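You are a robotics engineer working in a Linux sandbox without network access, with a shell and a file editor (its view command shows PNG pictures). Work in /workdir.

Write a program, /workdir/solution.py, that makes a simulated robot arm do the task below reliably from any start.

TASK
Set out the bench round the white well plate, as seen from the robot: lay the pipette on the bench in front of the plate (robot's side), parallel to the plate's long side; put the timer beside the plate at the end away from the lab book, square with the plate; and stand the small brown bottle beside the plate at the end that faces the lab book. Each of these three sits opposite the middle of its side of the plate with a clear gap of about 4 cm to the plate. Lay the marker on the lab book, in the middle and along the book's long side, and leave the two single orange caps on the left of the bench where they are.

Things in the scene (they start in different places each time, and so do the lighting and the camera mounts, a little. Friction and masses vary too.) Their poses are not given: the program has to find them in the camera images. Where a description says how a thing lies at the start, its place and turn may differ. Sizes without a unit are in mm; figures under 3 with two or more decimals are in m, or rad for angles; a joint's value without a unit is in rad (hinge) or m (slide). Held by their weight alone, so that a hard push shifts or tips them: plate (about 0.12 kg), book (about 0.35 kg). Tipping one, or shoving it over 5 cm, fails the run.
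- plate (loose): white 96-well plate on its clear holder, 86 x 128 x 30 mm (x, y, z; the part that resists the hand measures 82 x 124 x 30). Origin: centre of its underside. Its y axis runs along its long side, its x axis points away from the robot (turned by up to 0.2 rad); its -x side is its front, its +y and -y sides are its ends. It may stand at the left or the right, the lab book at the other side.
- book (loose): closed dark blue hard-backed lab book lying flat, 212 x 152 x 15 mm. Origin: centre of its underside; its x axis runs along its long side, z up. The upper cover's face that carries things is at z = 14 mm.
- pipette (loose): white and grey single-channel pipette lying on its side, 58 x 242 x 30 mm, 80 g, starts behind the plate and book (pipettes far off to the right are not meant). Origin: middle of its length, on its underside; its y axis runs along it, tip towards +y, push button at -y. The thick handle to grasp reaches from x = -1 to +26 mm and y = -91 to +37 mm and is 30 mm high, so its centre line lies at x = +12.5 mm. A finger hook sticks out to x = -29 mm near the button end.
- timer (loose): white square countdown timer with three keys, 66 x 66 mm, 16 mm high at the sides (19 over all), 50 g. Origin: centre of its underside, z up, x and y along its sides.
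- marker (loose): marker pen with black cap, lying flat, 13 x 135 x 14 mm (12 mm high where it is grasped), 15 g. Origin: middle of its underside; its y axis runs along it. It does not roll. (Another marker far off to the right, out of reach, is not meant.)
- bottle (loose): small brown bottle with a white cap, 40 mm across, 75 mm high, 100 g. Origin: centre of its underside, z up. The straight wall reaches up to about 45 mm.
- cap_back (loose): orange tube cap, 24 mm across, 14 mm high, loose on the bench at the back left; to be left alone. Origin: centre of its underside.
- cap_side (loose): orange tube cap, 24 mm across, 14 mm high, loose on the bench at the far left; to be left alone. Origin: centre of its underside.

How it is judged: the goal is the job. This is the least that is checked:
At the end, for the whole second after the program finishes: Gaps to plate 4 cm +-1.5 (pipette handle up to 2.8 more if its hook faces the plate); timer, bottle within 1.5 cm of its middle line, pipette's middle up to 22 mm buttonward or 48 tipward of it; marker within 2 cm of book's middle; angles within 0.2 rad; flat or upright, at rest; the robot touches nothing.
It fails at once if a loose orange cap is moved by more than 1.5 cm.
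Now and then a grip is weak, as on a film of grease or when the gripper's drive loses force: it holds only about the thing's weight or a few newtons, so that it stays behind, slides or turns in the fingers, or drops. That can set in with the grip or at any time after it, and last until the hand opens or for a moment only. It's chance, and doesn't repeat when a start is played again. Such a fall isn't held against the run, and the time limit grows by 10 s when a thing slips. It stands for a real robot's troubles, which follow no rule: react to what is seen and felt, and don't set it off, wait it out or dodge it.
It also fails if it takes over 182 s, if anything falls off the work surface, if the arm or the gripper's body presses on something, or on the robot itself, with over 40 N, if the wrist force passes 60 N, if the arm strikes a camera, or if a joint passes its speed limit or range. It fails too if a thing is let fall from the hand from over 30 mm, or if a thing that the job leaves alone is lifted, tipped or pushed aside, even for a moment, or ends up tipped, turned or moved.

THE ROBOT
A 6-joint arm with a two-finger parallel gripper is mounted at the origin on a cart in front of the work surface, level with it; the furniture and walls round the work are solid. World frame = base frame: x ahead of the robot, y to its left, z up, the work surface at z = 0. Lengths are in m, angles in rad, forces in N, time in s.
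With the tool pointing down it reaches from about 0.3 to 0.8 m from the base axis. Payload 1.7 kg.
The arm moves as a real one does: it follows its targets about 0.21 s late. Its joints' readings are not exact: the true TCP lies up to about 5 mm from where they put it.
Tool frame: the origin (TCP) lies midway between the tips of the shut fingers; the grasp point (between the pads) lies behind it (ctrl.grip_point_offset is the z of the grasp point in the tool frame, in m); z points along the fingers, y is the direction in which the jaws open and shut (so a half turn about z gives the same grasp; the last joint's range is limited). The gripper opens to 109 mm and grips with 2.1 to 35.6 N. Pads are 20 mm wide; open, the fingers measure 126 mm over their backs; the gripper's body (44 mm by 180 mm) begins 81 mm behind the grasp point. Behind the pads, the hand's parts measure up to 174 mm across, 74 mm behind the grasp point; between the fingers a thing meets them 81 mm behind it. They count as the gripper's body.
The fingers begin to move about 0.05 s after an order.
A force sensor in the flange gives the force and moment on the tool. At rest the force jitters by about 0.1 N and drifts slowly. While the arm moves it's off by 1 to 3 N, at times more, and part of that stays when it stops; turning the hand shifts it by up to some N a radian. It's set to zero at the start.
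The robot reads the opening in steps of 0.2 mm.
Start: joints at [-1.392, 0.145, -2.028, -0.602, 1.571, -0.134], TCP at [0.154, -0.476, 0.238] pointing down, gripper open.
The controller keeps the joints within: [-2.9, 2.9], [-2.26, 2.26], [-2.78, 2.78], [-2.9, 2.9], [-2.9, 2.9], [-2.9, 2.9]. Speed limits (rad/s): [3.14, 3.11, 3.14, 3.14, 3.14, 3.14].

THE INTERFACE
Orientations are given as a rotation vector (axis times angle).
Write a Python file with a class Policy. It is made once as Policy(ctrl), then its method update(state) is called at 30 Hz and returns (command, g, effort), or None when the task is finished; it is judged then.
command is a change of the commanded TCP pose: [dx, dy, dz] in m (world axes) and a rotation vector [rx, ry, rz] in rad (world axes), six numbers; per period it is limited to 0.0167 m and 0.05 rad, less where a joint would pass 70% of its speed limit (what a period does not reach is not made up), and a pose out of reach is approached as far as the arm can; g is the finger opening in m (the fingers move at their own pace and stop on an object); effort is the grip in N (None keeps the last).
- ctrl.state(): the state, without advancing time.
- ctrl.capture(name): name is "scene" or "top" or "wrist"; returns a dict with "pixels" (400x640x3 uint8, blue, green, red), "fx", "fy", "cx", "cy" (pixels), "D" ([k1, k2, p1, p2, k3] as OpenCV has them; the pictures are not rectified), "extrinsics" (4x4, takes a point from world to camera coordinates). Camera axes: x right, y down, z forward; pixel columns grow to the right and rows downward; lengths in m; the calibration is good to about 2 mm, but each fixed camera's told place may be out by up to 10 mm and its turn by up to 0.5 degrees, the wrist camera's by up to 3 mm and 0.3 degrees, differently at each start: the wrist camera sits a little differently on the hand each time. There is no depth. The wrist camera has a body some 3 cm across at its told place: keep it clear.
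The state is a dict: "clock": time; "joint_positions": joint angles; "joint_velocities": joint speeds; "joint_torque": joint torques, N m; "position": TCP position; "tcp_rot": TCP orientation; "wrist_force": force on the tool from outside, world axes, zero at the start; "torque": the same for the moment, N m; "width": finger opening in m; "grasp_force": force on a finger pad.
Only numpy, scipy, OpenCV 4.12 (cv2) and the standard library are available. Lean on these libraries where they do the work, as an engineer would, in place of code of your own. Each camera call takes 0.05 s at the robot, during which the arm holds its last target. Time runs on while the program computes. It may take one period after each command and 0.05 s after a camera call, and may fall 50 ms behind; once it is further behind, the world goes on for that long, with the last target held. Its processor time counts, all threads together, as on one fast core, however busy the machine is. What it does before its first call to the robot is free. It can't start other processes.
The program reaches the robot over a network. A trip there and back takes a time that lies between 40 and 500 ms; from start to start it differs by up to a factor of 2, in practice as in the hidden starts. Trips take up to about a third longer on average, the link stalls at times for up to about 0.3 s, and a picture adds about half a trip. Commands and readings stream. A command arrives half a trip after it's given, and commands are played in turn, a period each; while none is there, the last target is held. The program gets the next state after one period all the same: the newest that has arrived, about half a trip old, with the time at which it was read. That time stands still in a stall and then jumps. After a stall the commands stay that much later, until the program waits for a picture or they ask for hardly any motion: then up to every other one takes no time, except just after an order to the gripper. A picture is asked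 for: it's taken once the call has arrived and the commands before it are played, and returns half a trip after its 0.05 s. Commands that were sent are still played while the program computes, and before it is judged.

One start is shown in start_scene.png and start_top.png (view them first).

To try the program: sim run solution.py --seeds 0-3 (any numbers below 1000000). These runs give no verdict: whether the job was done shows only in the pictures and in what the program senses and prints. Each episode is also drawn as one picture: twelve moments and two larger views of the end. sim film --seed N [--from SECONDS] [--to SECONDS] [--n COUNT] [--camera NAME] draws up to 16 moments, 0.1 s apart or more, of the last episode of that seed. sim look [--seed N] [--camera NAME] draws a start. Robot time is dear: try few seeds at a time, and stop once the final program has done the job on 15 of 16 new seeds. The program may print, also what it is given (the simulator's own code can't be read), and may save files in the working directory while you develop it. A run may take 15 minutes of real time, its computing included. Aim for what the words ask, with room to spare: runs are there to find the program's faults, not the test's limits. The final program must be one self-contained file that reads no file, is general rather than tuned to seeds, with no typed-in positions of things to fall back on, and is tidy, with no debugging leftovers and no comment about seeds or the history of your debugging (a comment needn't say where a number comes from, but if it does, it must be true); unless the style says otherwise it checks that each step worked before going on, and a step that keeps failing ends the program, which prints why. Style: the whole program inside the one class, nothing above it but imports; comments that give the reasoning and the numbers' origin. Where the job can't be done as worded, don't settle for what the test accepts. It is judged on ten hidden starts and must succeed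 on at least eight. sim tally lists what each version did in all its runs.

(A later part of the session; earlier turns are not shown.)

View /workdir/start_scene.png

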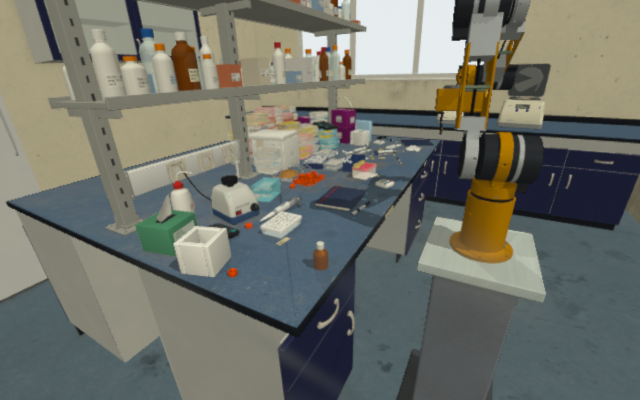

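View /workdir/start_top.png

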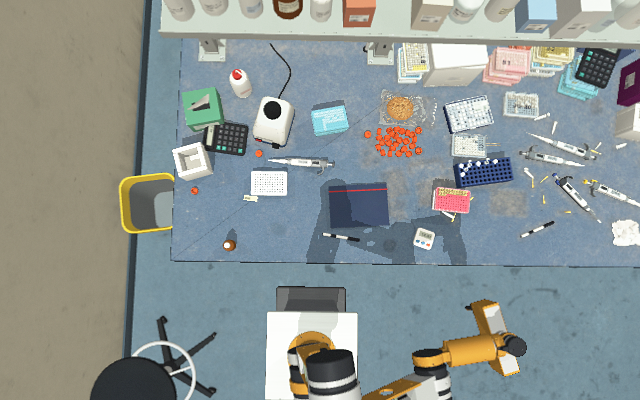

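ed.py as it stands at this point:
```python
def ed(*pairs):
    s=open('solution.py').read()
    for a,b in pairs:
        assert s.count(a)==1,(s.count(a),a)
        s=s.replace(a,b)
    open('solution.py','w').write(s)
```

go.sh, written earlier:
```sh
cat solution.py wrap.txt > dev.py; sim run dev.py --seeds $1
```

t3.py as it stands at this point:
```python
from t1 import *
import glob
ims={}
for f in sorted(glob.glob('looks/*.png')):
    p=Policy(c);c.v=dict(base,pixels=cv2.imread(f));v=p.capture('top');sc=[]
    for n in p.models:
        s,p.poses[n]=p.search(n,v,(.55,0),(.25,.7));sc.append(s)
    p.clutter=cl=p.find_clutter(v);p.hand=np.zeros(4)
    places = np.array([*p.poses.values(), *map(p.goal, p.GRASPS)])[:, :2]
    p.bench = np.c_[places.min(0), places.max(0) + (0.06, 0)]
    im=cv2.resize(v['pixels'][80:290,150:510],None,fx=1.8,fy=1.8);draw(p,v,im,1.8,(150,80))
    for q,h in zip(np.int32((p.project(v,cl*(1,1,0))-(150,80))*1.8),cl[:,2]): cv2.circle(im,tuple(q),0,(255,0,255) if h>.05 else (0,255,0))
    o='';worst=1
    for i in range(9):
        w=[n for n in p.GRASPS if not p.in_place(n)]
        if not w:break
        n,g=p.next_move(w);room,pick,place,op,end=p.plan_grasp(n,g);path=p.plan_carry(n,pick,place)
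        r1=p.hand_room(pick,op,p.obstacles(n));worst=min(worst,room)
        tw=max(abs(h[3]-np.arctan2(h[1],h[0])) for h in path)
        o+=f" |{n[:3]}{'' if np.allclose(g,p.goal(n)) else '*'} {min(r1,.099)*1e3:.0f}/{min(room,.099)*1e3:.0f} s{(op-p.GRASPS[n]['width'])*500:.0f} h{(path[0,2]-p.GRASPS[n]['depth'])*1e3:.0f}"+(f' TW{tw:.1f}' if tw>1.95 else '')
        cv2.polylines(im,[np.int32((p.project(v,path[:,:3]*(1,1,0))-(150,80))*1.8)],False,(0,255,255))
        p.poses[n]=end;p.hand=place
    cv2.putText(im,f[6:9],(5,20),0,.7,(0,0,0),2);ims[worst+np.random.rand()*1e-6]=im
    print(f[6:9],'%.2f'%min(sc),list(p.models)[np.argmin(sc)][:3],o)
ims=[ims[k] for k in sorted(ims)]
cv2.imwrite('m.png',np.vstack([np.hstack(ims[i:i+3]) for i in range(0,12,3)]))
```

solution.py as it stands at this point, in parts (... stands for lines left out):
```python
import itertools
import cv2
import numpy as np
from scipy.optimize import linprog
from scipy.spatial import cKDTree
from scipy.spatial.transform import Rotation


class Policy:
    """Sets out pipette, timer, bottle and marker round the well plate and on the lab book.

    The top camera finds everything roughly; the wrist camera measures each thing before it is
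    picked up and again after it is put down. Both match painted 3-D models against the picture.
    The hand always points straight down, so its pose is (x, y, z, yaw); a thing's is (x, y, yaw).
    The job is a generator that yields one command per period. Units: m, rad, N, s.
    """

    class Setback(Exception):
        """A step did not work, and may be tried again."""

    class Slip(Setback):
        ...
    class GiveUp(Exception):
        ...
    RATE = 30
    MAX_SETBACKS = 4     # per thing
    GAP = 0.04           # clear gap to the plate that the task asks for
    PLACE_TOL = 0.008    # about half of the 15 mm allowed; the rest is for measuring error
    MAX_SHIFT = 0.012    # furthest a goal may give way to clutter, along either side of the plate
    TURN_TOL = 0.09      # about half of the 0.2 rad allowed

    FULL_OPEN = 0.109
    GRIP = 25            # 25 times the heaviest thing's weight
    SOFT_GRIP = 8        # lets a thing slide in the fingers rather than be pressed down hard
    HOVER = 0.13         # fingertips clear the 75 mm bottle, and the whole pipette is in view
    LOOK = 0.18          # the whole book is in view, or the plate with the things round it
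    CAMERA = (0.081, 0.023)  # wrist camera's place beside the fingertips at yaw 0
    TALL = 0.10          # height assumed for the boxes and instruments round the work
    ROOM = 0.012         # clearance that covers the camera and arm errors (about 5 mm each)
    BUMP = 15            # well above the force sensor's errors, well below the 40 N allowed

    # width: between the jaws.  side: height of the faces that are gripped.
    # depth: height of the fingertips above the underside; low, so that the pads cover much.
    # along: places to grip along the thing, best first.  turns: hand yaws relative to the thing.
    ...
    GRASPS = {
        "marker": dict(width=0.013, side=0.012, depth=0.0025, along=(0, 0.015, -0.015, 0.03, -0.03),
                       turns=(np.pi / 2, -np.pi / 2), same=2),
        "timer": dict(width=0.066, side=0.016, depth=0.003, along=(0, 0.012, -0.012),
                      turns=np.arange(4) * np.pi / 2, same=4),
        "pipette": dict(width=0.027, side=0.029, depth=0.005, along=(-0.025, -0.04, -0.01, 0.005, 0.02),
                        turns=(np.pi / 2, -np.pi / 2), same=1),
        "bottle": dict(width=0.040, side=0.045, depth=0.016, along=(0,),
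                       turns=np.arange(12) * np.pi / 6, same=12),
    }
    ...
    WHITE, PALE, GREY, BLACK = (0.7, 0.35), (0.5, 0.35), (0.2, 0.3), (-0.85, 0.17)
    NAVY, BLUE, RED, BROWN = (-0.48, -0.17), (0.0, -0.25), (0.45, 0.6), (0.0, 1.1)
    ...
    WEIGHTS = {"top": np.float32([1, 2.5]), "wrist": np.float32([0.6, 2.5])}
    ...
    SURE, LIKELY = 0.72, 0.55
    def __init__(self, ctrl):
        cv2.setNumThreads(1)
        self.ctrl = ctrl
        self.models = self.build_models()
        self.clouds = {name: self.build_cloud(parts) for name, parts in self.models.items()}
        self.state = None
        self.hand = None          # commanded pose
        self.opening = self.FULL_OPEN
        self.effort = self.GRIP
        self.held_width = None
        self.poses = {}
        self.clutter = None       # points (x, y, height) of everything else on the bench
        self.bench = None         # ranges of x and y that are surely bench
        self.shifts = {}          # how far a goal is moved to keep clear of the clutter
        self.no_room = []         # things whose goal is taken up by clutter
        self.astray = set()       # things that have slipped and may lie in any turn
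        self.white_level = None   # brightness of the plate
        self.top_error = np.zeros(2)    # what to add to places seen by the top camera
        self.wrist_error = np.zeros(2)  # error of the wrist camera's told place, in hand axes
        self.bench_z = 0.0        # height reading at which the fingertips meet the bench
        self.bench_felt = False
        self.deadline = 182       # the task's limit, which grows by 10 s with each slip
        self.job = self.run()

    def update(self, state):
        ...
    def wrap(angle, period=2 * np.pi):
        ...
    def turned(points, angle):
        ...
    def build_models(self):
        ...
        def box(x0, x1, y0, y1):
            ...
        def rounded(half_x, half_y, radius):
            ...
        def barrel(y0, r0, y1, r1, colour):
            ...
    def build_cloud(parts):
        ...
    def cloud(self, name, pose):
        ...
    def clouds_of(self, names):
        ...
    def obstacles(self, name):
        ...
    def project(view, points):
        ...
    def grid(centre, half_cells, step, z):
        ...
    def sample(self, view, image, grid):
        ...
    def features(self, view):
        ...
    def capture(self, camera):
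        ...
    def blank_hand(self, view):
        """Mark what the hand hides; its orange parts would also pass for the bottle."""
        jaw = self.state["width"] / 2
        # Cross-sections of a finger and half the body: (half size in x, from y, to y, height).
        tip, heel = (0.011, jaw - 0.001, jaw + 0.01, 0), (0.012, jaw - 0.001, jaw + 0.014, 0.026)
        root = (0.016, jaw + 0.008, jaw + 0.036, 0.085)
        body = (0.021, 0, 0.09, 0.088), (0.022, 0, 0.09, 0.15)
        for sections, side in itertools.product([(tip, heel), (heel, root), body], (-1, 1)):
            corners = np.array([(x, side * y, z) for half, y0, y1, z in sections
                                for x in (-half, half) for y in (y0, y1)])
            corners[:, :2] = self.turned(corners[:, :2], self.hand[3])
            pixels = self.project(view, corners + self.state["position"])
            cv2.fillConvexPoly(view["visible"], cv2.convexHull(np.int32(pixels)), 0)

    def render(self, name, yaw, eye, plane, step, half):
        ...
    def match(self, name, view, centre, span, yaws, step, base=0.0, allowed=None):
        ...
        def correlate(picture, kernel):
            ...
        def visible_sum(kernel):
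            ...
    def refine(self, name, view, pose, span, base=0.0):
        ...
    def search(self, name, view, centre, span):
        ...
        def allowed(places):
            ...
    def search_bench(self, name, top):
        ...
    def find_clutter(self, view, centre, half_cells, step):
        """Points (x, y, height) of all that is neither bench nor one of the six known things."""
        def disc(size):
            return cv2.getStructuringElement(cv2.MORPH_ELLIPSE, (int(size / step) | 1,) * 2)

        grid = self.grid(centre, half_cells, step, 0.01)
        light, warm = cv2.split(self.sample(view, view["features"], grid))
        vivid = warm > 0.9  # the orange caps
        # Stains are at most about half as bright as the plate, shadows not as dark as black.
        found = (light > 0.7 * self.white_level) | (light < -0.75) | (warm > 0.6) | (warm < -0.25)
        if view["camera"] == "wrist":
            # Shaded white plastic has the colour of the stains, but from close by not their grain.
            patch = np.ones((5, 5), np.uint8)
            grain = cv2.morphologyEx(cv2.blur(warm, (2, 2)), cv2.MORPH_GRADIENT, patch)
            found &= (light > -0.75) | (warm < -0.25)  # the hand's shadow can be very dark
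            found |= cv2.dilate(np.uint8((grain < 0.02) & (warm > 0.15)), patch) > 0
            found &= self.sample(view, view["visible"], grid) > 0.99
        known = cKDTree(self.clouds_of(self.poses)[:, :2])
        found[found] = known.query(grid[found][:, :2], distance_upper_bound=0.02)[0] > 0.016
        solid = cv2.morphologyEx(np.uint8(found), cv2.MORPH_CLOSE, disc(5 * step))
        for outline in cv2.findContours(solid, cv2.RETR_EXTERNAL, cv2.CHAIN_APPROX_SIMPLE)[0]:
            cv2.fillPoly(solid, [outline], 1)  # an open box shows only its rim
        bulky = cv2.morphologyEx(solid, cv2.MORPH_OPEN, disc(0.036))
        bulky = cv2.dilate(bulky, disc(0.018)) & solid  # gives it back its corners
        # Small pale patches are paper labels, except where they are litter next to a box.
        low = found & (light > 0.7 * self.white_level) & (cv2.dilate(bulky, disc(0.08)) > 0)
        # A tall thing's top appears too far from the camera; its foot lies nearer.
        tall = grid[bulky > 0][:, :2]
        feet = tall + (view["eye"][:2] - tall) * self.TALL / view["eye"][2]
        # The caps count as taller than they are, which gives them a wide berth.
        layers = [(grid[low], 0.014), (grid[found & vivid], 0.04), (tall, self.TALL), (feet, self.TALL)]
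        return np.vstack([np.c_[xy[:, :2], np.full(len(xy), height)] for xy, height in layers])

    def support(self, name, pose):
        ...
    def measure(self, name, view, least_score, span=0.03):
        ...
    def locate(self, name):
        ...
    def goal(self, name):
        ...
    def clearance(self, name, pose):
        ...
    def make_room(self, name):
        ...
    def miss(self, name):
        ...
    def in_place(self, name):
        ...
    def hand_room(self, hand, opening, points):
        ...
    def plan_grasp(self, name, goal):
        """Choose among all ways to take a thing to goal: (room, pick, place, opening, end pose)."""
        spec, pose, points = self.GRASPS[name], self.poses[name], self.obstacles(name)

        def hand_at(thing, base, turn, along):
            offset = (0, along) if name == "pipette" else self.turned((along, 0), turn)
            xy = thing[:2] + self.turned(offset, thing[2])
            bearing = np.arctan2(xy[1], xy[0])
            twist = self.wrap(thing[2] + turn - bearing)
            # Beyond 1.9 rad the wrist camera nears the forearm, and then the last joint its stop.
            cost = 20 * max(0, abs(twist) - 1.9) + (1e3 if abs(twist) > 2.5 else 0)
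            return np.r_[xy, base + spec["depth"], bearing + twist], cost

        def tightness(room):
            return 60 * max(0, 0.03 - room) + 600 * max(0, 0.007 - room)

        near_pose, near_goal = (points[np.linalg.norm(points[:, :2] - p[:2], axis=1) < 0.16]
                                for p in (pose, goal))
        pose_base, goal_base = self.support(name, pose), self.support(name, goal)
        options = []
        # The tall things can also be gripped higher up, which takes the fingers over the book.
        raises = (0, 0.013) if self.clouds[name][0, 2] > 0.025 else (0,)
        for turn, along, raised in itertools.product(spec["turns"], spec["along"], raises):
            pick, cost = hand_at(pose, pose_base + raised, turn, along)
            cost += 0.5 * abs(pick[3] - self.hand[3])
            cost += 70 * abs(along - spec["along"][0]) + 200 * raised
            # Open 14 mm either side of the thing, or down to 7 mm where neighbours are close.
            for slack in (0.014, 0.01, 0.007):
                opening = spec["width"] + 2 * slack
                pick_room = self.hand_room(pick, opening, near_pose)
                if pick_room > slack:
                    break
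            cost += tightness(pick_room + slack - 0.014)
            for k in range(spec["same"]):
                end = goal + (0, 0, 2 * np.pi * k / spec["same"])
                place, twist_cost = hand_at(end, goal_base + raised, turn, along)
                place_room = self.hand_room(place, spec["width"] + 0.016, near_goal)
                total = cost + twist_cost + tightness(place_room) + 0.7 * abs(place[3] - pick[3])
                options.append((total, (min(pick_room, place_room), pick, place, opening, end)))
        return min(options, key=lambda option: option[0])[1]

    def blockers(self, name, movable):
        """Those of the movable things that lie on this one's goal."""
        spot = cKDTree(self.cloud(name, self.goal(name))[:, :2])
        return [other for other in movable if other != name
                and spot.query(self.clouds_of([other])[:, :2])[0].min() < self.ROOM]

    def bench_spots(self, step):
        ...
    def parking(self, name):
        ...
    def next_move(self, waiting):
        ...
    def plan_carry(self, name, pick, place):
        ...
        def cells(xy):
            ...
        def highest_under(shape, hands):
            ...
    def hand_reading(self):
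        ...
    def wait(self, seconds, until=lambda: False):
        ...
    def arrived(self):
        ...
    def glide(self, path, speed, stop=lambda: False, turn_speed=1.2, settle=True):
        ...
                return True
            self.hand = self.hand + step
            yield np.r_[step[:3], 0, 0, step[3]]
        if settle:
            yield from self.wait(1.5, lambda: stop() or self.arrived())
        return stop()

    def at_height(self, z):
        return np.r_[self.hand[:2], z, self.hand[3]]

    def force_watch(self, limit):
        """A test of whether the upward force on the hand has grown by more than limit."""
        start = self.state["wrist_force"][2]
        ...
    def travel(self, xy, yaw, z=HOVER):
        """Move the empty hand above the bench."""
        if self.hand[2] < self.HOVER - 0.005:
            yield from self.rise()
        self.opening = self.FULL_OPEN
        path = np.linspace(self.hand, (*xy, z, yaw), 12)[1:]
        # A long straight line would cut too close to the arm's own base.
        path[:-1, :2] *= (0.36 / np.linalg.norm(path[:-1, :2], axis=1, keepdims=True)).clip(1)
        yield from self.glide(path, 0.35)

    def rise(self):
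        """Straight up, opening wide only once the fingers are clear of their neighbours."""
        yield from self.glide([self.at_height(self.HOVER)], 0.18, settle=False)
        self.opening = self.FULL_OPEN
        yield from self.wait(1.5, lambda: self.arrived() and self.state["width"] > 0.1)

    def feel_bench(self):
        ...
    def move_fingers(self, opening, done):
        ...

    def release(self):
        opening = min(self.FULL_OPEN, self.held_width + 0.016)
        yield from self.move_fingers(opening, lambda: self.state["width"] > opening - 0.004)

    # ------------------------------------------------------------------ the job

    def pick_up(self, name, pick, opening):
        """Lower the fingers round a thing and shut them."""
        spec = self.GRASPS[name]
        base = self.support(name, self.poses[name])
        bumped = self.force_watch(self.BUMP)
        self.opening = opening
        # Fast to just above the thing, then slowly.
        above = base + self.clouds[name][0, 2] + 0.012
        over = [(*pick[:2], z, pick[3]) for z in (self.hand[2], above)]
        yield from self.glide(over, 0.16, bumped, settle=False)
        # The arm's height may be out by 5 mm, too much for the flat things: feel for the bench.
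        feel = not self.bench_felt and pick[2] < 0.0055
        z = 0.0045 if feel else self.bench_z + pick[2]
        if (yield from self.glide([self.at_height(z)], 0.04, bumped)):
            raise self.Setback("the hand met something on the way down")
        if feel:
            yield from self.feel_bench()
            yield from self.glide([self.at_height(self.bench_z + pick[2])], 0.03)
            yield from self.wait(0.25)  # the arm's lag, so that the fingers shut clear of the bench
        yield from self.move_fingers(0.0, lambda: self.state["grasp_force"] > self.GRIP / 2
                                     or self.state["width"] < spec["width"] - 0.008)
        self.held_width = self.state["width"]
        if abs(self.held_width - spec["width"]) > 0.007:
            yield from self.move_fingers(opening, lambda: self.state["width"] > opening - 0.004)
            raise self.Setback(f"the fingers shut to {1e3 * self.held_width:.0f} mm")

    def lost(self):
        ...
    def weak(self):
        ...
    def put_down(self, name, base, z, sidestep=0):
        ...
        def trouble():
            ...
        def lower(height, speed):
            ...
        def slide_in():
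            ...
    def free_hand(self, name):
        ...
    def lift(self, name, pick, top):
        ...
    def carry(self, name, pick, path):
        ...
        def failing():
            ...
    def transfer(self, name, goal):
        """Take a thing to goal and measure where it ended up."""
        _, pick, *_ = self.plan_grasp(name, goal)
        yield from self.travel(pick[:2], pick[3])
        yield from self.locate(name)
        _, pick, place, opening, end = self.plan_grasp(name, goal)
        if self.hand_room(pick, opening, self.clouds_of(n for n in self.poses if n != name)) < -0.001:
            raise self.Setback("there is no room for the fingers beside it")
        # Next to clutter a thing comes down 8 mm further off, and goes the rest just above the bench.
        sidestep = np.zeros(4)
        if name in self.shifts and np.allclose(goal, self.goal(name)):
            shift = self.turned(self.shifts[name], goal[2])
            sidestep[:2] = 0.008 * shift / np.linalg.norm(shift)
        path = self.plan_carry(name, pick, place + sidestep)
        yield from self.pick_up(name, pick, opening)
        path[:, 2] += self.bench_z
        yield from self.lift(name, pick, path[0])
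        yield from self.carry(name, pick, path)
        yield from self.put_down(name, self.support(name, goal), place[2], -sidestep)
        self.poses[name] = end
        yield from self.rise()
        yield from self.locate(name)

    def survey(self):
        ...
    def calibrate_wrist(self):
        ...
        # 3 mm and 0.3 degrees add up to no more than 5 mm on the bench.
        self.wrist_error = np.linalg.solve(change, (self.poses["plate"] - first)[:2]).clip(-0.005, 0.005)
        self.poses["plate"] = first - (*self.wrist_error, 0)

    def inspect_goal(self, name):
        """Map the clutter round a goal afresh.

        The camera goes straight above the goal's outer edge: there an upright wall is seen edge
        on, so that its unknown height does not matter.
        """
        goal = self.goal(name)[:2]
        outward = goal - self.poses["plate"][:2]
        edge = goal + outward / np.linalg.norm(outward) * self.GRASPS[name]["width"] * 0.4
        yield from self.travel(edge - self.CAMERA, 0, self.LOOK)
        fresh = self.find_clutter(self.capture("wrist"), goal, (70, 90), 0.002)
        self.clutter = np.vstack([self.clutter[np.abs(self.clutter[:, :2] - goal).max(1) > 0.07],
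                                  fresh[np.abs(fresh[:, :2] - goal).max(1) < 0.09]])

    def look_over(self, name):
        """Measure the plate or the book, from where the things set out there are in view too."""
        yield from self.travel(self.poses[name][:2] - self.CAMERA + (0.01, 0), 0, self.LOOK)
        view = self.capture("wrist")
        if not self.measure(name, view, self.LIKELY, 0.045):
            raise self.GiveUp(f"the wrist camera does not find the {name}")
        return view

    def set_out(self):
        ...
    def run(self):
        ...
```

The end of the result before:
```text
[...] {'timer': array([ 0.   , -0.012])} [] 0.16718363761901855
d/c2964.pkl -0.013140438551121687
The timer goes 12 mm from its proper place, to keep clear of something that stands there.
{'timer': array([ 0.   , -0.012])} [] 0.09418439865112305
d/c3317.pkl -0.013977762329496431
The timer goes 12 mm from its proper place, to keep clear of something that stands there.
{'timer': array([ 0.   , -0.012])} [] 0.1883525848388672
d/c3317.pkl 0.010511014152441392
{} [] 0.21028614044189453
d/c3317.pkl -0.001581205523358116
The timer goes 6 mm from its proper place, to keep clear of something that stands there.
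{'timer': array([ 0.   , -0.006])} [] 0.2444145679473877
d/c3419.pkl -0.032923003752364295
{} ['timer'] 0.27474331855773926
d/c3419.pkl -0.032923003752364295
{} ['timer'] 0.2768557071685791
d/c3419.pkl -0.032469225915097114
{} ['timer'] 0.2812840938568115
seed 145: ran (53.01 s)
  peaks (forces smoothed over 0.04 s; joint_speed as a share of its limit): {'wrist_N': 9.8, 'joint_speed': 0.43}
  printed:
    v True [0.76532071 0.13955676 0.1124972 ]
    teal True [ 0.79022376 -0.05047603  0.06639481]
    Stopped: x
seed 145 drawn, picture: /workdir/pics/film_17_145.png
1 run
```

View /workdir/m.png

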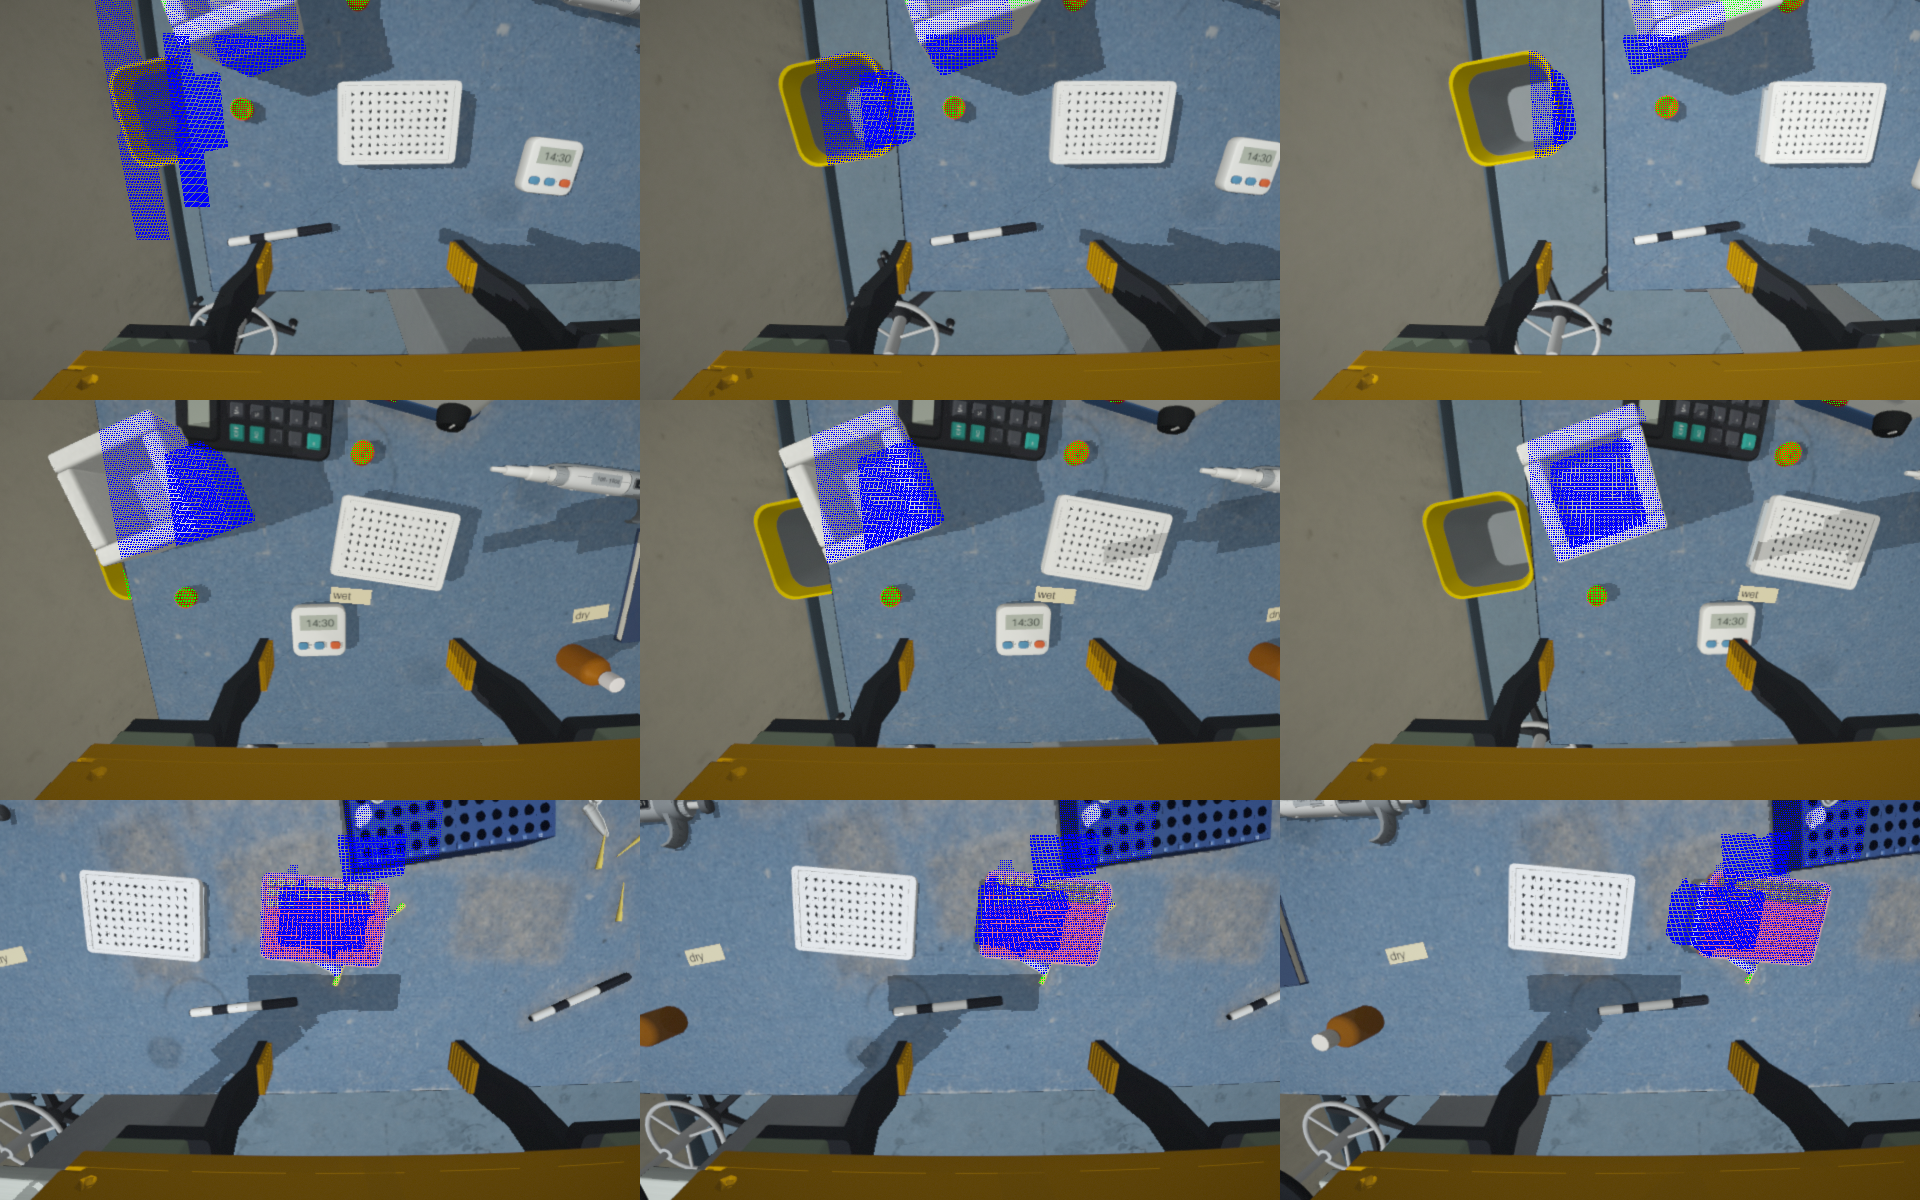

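```bash
cd /workdir; python3 - <<'E'
from ed import ed
s=open('solution.py').read()
def between(a,b): return s[s.index(a):s.index(b)]
ed(
('TALL = 0.10          # height assumed for the boxes and instruments round the work','TALL = 0.115         # height assumed for bulky clutter; the mixer\'s front measured 112 mm\n    LEAN = 0.22          # lifts one end of the hand\'s body by 18 mm and draws it back by 22'),
('vivid = warm > 0.9 ','vivid = warm > 1.2 '),
('''            found |= cv2.dilate(np.uint8((grain < 0.02) & (warm > 0.15)), patch) > 0
            found &= self.sample(view, view["visible"], grid) > 0.99
''','''            plain = cv2.morphologyEx(np.uint8((grain < 0.02) & (warm > 0.15)), cv2.MORPH_OPEN, None)
            found |= cv2.dilate(plain, patch) > 0
            found |= self.sample(view, view["visible"], grid) < 0.99  # unseen is not free
'''),
('''        solid = cv2.morphologyEx(np.uint8(found), cv2''','''        solid = np.uint8(found & (cv2.dilate(np.uint8(vivid), disc(0.012)) == 0))
        solid = cv2.morphologyEx(solid, cv2'''),
(between("        The camera goes straight above","    def look_over"),'''        The camera goes straight above each outer corner of the goal: from there a wall close by is
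        seen edge on, so that its unknown height does not matter. What either view shows free is free.
        """
        goal = self.goal(name)[:2]
        outward = goal - self.poses["plate"][:2]
        outward *= 0.6 * self.GRASPS[name]["width"] / np.linalg.norm(outward)
        maps = []
        for turn in (-np.pi / 4, np.pi / 4):
            yield from self.travel(goal + self.turned(outward, turn) - self.CAMERA, 0, self.LOOK)
            maps.append(self.find_clutter(self.capture("wrist"), goal, (70, 90), 0.002))
        fresh = maps[0][np.abs(maps[0][:, :2] - goal).max(1) < 0.09]
        fresh = fresh[cKDTree(maps[1][:, :2]).query(fresh[:, :2])[0] < 0.0015]
        self.clutter = np.vstack([fresh, self.clutter[np.abs(self.clutter[:, :2] - goal).max(1) > 0.08]])

'''),
('''        for turn in (-np.pi / 4, np.pi / 4):
''','''        # The far corner goes first: its view has the whole area in it, so its heights are kept.
        for turn in np.copysign(np.pi / 4, outward[1]) * np.array([-1, 1]):
'''),
('''            corners[:, :2] = self.turned(corners[:, :2], self.hand[3])
''','''            corners = Rotation.from_rotvec(self.state["tcp_rot"]).apply(corners * (1, 1, -1))
'''),
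('''        yield from self.glide([self.at_height(self.HOVER)], 0.18, settle=False)
''','''        yield from self.glide([self.at_height(max(self.HOVER, self.hand[2]))], 0.18, settle=False)
        yield from self.lean_to(0)
'''),
('''    def at_height(self''','''    def lean_to(self, lean):
        """Roll the hand about its x axis. It must not be turned until it is upright again."""
        count = int(np.ceil(abs(lean - self.lean) / 0.015))
        axis = np.array([0, 0, 0, np.cos(self.hand[3]), np.sin(self.hand[3]), 0])
        for _ in range(count):
            yield axis * (lean - self.lean) / count
        self.lean = lean

    def at_height(self'''),
('''        self.opening = self.FULL_OPEN
        self.effort''','''        self.lean = 0
        self.opening = self.FULL_OPEN
        self.effort'''),
('def pick_up(self, name, pick, opening):','def pick_up(self, name, pick, opening, lean):'),
('''        over = [(*pick[:2], z, pick[3]) for z in (self.hand[2], above)]
        yield from self.glide(over, 0.16, bumped, settle=False)
''','''        yield from self.glide([(*pick[:2], self.hand[2], pick[3])], 0.16, settle=False)
        yield from self.lean_to(lean)
        yield from self.glide([self.at_height(above)], 0.16, bumped, settle=False)
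'''),
('''        path = self.plan_carry(name, pick, place + sidestep)
        yield from self.pick_up(name, pick, opening)
''','''        lean = self.plan_lean(name, pick, opening)
        if lean:  # one fingertip dips by 8 mm, so the grip is made higher up
            pick[2] = self.support(name, self.poses[name]) + 0.015
            place[2] = self.support(name, goal) + 0.015
        path = self.plan_carry(name, pick, place + sidestep)
        yield from self.pick_up(name, pick, opening, lean)
'''),
('''        yield from self.carry(name''','''        yield from self.lean_to(0)
        yield from self.carry(name'''),
('''    def blockers(self''','''    def plan_lean(self, name, pick, opening):
        """The lean that keeps the hand's body off tall clutter beside the pipette, if any."""
        tall = self.clutter[self.clutter[:, 2] == self.TALL]
        if name != "pipette" or self.hand_room(pick, opening, tall) > 0.025:
            return 0
        nearest = tall[np.linalg.norm(tall[:, :2] - pick[:2], axis=1).argmin(), :2]
        return np.copysign(self.LEAN, self.turned(nearest - pick[:2], -pick[3])[1])

    def blockers(self'''),
('''        pose_base, goal_base =''','''        if name == "pipette":  # only the fingers need room: the hand's body can lean away
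            near_pose[:, 2] = near_pose[:, 2].clip(max=0.06)
        pose_base, goal_base ='''),
("The hand always points straight down, so its pose is (x, y, z, yaw); a thing's is (x, y, yaw).","The hand points down, so its pose is (x, y, z, yaw); a thing's pose is (x, y, yaw)."),
('''            self.held_width = None''' if 0 else "found[found] = known.query(grid[found][:, :2], distance_upper_bound=0.02)[0] > 0.016","""distance = known.query(grid[found][:, :2], distance_upper_bound=0.02)[0]
        found[found] = distance > np.where(vivid[found], 0.003, 0.016)
        # The bottle is orange too, and its shoulder is seen well to one side of its foot.
        found &= np.linalg.norm(grid[..., :2] - self.poses["bottle"][:2], axis=2) > 0.04"""),
)
w=open('wrap.txt').read()
w+='''    def make_room(s,n):
        c=s.clearance(n,s.goal(n)); super().make_room(n); print(n,'clearance %.1f -> %.1f'%(c*1e3,1e3*s.clearance(n,s.goal(n))),s.shifts)
    def calibrate_wrist(s):
        yield from super().calibrate_wrist(); print('wrist',s.wrist_error*1e3)
    def lean_to(s,l):
        if l: print('lean',l,s.state['clock'])
        yield from super().lean_to(l)
'''
w=w.replace("'via',r[1]","'z',r[::13,2]")
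open('wrap.txt','w').write(w)
E
sed -i 's/p.clutter=cl=p.find_clutter(v)/p.white_level=np.median(p.sample(v,v["features"],p.clouds_of(["plate"])[None])[...,0]);p.clutter=cl=p.find_clutter(v,(.6,0),(70,170),.004)/; s/        cv2.polylines(im,\[np.int32((p.project(v,path/        o+=" LEAN" if p.plan_lean(n,pick,op) else ""\n&/' t3.py
sed -i "s/    o='';worst=1/    o=str([round(min(.099,p.clearance(n,p.goal(n)))*1e3) for n in ('timer','pipette','bottle')]);worst=1/" t3.py
python3 t3.py > t3.out & sh go.sh 2,110,133,156; wait; cat t3.out
```

```text
seed 2: ran (105.87 s, 5.03 s of it while the program computed)
  peaks (forces smoothed over 0.04 s; joint_speed as a share of its limit): {'wrist_N': 18.26, 'joint_speed': 0.49}
  printed:
    log 3373
    wrist [-2.  0.]
    bench 0.4
    Done; off by marker 1 mm 0.00 rad, timer 1 mm 0.00 rad, pipette 2 mm 0.00 rad, bottle 1 mm 0.00 rad
seed 110: ran (123.98 s, 5.35 s of it while the program computed)
  peaks (forces smoothed over 0.04 s; joint_speed as a share of its limit): {'wrist_N': 18.39, 'joint_speed': 0.53}
  printed:
    log 2964
    wrist [-2.5  1.5]
    The timer goes 12 mm from its proper place, to keep clear of something that stands there.
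    timer clearance -11.2 -> 0.8 {'timer': array([ 0.   , -0.012])}
    bench 0.2
    60 s, timer: the grip did not hold on the way
    Done; off by marker 1 mm 0.01 rad, timer 3 mm 0.01 rad, pipette 2 mm 0.00 rad, bottle 3 mm 0.00 rad
seed 133: ran (102.28 s, 5.22 s of it while the program computed)
  peaks (forces smoothed over 0.04 s; joint_speed as a share of its limit): {'wrist_N': 12.25, 'joint_speed': 0.43}
  printed:
    log 0503
    wrist [3. 1.]
    bench 0.3
    62 s, bottle: the grip did not hold on the way
    lean 0.22 79.8667
    Done; off by marker 0 mm 0.00 rad, timer 1 mm 0.00 rad, pipette 3 mm 0.00 rad, bottle 1 mm 0.00 rad
seed 156: ran (99.18 s, 5.42 s of it while the program computed)
  peaks (forces smoothed over 0.04 s; joint_speed as a share of its limit): {'wrist_N': 11.58, 'joint_speed': 0.37}
  printed:
    log 3317
    wrist [-1. -0.]
    timer clearance 14.7 -> 14.7 {}
    bench 0.3
    lean -0.22 77.175
    Done; off by marker 0 mm 0.00 rad, timer 2 mm 0.00 rad, pipette 1 mm 0.00 rad, bottle 1 mm 0.00 rad
seed 2 drawn, picture: /workdir/pics/film_21_2.png
seed 110 drawn, picture: /workdir/pics/film_21_110.png
seed 133 drawn, picture: /workdir/pics/film_21_133.png
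seed 156 drawn, picture: /workdir/pics/film_21_156.png
4 run
100 0.57 fal [99, 99, 99] |mar 58/58 s14 h22 |tim 34/34 s14 h22 |bot 43/19 s14 h14 |pip 12/15 s10 h52
101 0.56 fal [36, 99, 99] |mar 42/42 s14 h37 |tim 41/13 s14 h22 |pip 38/21 s14 h47 |bot 32/32 s14 h14
102 0.62 fal [10, 99, 99] |mar 15/15 s10 h37 |tim 53/9 s14 h39 |bot 38/24 s14 h57 |pip 71/21 s14 h22
103 0.64 fal [63, 99, 99] |mar 75/75 s14 h22 |tim 64/20 s14 h22 |pip 99/21 s14 h37 |bot 73/50 s14 h47
104 0.70 fal [-32, 55, 99] |mar 24/24 s14 h37 |pip 23/21 s14 h37 LEAN |bot 26/26 s14 h62 |tim 21/-20 s14 h22
105 0.56 fal [99, 99, 99] |mar 47/47 s14 h46 TW2.0 |tim 63/20 s14 h22 |bot 52/24 s14 h14 |pip 71/21 s14 h22
106 0.63 fal [36, 99, 99] |mar 36/36 s14 h37 |tim 53/17 s14 h22 |pip 26/21 s14 h22 |bot 99/33 s14 h47
107 0.66 fal [-31, 64, 99] |mar 99/63 s14 h22 |pip 74/21 s14 h52 |bot 34/33 s14 h47 |tim 17/-22 s14 h137
108 0.65 fal [-12, 99, 99] |mar 17/17 s14 h37 |tim 64/6 s14 h22 |pip 58/21 s14 h52 |bot 73/33 s14 h47
109 0.57 fal [73, 99, 99] |mar 72/72 s14 h22 TW2.0 |tim 25/20 s14 h37 |bot 45/24 s14 h14 |pip 16/21 s14 h62 LEAN
110 0.69 fal [-15, 98, 99] |mar 84/84 s14 h22 |tim 66/9 s14 h22 |pip 47/21 s14 h22 |bot 30/30 s14 h47
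111 0.67 fal [40, 99, 99] |mar 40/40 s14 h22 |tim 25/25 s14 h24 |pip 51/21 s14 h22 |bot 15/15 s14 h62
112 0.66 fal [99, 99, 99] |mar 41/41 s14 h37 |tim 99/63 s14 h22 |pip 38/21 s14 h52 |bot 80/50 s14 h47
113 0.61 fal [6, 99, 99] |mar 62/62 s14 h37 |tim 58/17 s14 h22 |pip 85/21 s14 h52 |bot 40/33 s14 h47
114 0.65 fal [99, 99, 99] |mar 11/11 s7 h37 |tim 27/20 s14 h22 |pip 30/21 s14 h52 |bot 33/33 s14 h47
115 0.57 fal [99, 99, 99] |mar 10/10 s7 h37 |tim 41/41 s14 h22 |bot 40/40 s14 h14 |pip 39/21 s14 h22
116 0.57 fal [-1, 24, 99] |mar 13/13 s10 h57 TW2.0 |tim 53/8 s14 h22 |pip 85/21 s14 h37 |bot 15/15 s10 h14
117 0.64 fal [9, 99, 99] |mar 15/15 s10 h37 |tim 61/20 s14 h22 |pip 94/21 s14 h37 |bot 99/33 s14 h47
118 0.57 fal [17, 99, 99] |mar 30/30 s14 h46 |tim 29/20 s14 h22 |pip 57/21 s14 h22 |bot 53/50 s14 h14
119 0.62 fal [-11, 99, 99] |mar 42/42 s14 h22 |tim 37/12 s14 h37 TW2.0 |pip 99/21 s14 h35 |bot 30/30 s14 h57
120 0.56 fal [-32, 16, 99] |mar 53/53 s14 h22 |bot 99/33 s14 h14 |tim 62/-22 s14 h22 |pip 59/21 s14 h22
121 0.57 fal [5, 99, 99] |mar 33/33 s14 h37 |tim 63/16 s14 h22 |pip 33/21 s14 h22 |bot 33/33 s14 h44
122 0.57 fal [-10, 99, 99] |mar 25/25 s14 h37 |tim 30/13 s14 h22 |pip 99/21 s14 h23 |bot 53/33 s14 h14
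123 0.55 fal [57, 99, 99] |mar 39/39 s14 h37 |tim 99/20 s14 h22 |pip 57/21 s14 h22 |bot 49/49 s14 h14
124 0.57 fal [53, 99, 99] |mar 99/88 s14 h22 |tim 21/21 s14 h22 TW2.0 |pip 7/21 s14 h57 LEAN |bot 78/50 s14 h14
125 0.57 fal [84, 99, 99] |mar 18/18 s14 h37 |tim 23/23 s14 h22 |pip 21/21 s14 h52 |bot 35/33 s14 h44
126 0.69 fal [98, 99, 99] |mar 37/37 s14 h37 |tim 73/20 s14 h22 |pip 3/21 s14 h57 LEAN |bot 59/33 s14 h47
127 0.55 fal [12, 99, 99] |mar 30/30 s14 h22 |tim 78/11 s14 h22 |pip 19/19 s14 h22 |bot 99/50 s14 h14
128 0.70 fal [61, 99, 99] |mar 89/89 s14 h22 |tim 37/37 s14 h22 |pip -5/21 s14 h57 LEAN |bot 38/24 s14 h47
129 0.56 fal [10, 99, 99] |mar 10/10 s10 h57 |tim 75/20 s14 h22 |bot 46/24 s14 h14 |pip 19/19 s14 h97
130 0.63 fal [7, 99, 99] |mar 96/92 s14 h37 |tim 99/6 s14 h22 |pip 19/19 s14 h37 |bot 62/33 s14 h47
131 0.56 fal [82, 99, 99] |mar 15/15 s10 h37 |tim 67/63 s14 h22 |bot 52/50 s14 h14 |pip 51/21 s14 h22
132 0.65 fal [51, 99, 99] |mar 99/97 s14 h22 |tim 25/20 s14 h22 |pip 9/21 s14 h62 LEAN |bot 42/33 s14 h47
133 0.58 fal [66, 99, 99] |mar 78/78 s14 h37 |tim 67/37 s14 h46 |bot 45/45 s14 h47 |pip -17/21 s14 h62 LEAN
134 0.65 fal [37, 99, 99] |tim 99/20 s14 h22 |bot 34/24 s14 h47 |pip 21/21 s14 h137 LEAN |mar -1/-1 s7 h57
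135 0.56 fal [-7, 52, 99] |mar 15/15 s10 h22 |tim 65/10 s14 h22 |pip 53/21 s14 h52 |bot 99/50 s14 h29
136 0.65 fal [28, 99, 99] |mar 39/39 s14 h37 |tim 18/18 s14 h22 |pip 17/21 s14 h22 LEAN |bot 41/33 s14 h47
137 0.65 fal [-10, -25, 96] |mar 17/17 s14 h57 |pip 52/21 s14 h22 |bot 83/33 s14 h47 |tim 65/-22 s14 h22
138 0.57 fal [42, 99, 99] |mar 99/77 s14 h22 |tim 52/52 s14 h22 |pip -10/21 s14 h137 LEAN |bot 45/33 s14 h14
139 0.68 fal [35, 99, 99] |mar 11/11 s10 h22 |tim 27/20 s14 h37 |pip 69/21 s14 h52 |bot 26/26 s14 h47
140 0.70 fal [-16, -1, 81] |mar 74/52 s14 h37 |pip 0/21 s14 h57 LEAN |bot 35/33 s14 h47 |tim 39/-22 s14 h22
141 0.72 fal [24, 99, 99] |mar 79/79 s14 h22 |tim 64/20 s14 h22 |pip 60/21 s14 h52 |bot 22/22 s14 h47
142 0.65 fal [40, 99, 99] |mar 99/99 s14 h22 |tim 57/28 s14 h22 |pip 86/21 s14 h25 |bot 23/23 s14 h47
143 0.56 fal [81, 99, 99] |mar 23/23 s14 h22 |tim 94/63 s14 h22 |bot 38/38 s14 h29 |pip 15/15 s14 h37
144 0.57 fal [48, 99, 99] |mar 82/82 s14 h22 |tim 26/20 s14 h22 |pip 25/21 s14 h37 |bot 27/27 s14 h44
145 0.56 fal [-32, 44, 99] |mar 23/23 s14 h22 |pip 94/21 s14 h37 |bot 99/50 s14 h14 |tim 15/-22 s14 h37
146 0.62 fal [-8, 99, 99] |mar 95/69 s14 h22 |tim 70/12 s14 h22 |pip 99/21 s14 h22 |bot 58/33 s14 h47
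147 0.63 fal [98, 99, 99] |mar 13/13 s10 h37 |tim 37/20 s14 h22 |pip 52/21 s14 h22 |bot 92/50 s14 h47
148 0.69 fal [55, 99, 99] |mar 86/84 s14 h22 |tim 99/44 s14 h22 TW2.0 |pip 99/21 s14 h52 |bot 37/33 s14 h47
149 0.62 fal [-31, 22, 99] |mar 99/98 s14 h22 |pip 75/16 s14 h37 |tim 12/-22 s10 h52 |bot 13/13 s10 h57
150 0.70 fal [-2, 99, 99] |mar 61/61 s14 h37 |tim 33/9 s14 h22 |pip 99/21 s14 h22 |bot 28/24 s14 h47
151 0.59 fal [34, 99, 99] |mar 99/99 s14 h22 |tim 28/20 s14 h22 |pip 99/21 s14 h52 |bot 65/33 s14 h47
152 0.56 fal [87, 99, 99] |mar 57/57 s14 h22 |tim 15/15 s14 h37 |bot 34/33 s14 h14 |pip 70/21 s14 h22
153 0.55 fal [19, 99, 99] |mar 52/52 s14 h37 |tim 84/20 s14 h29 |bot 56/17 s14 h14 |pip 45/21 s14 h22
154 0.61 fal [75, 99, 99] |mar 15/15 s14 h37 |tim 54/20 s14 h37 |bot 57/24 s14 h47 |pip 41/21 s14 h22
155 0.66 fal [99, 99, 99] |mar 16/16 s14 h57 |tim 40/20 s14 h22 |pip 88/21 s14 h44 |bot 44/33 s14 h47
156 0.56 fal [5, 87, 99] |mar 45/45 s14 h22 |bot 99/50 s14 h14 |tim 53/-22 s14 h22 |pip 24/21 s14 h37 LEAN
157 0.65 fal [78, 99, 99] |mar 23/23 s14 h37 |tim 99/63 s14 h22 |pip 31/21 s14 h37 |bot 52/33 s14 h47
158 0.57 fal [72, 99, 99] |mar 12/12 s10 h52 |tim 11/11 s10 h37 |pip 21/21 s14 h22 LEAN |bot 49/49 s14 h41
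159 0.59 fal [20, 99, 99] |mar 99/92 s14 h22 |tim 98/16 s14 h22 |pip 38/21 s14 h22 |bot 99/50 s14 h47
```

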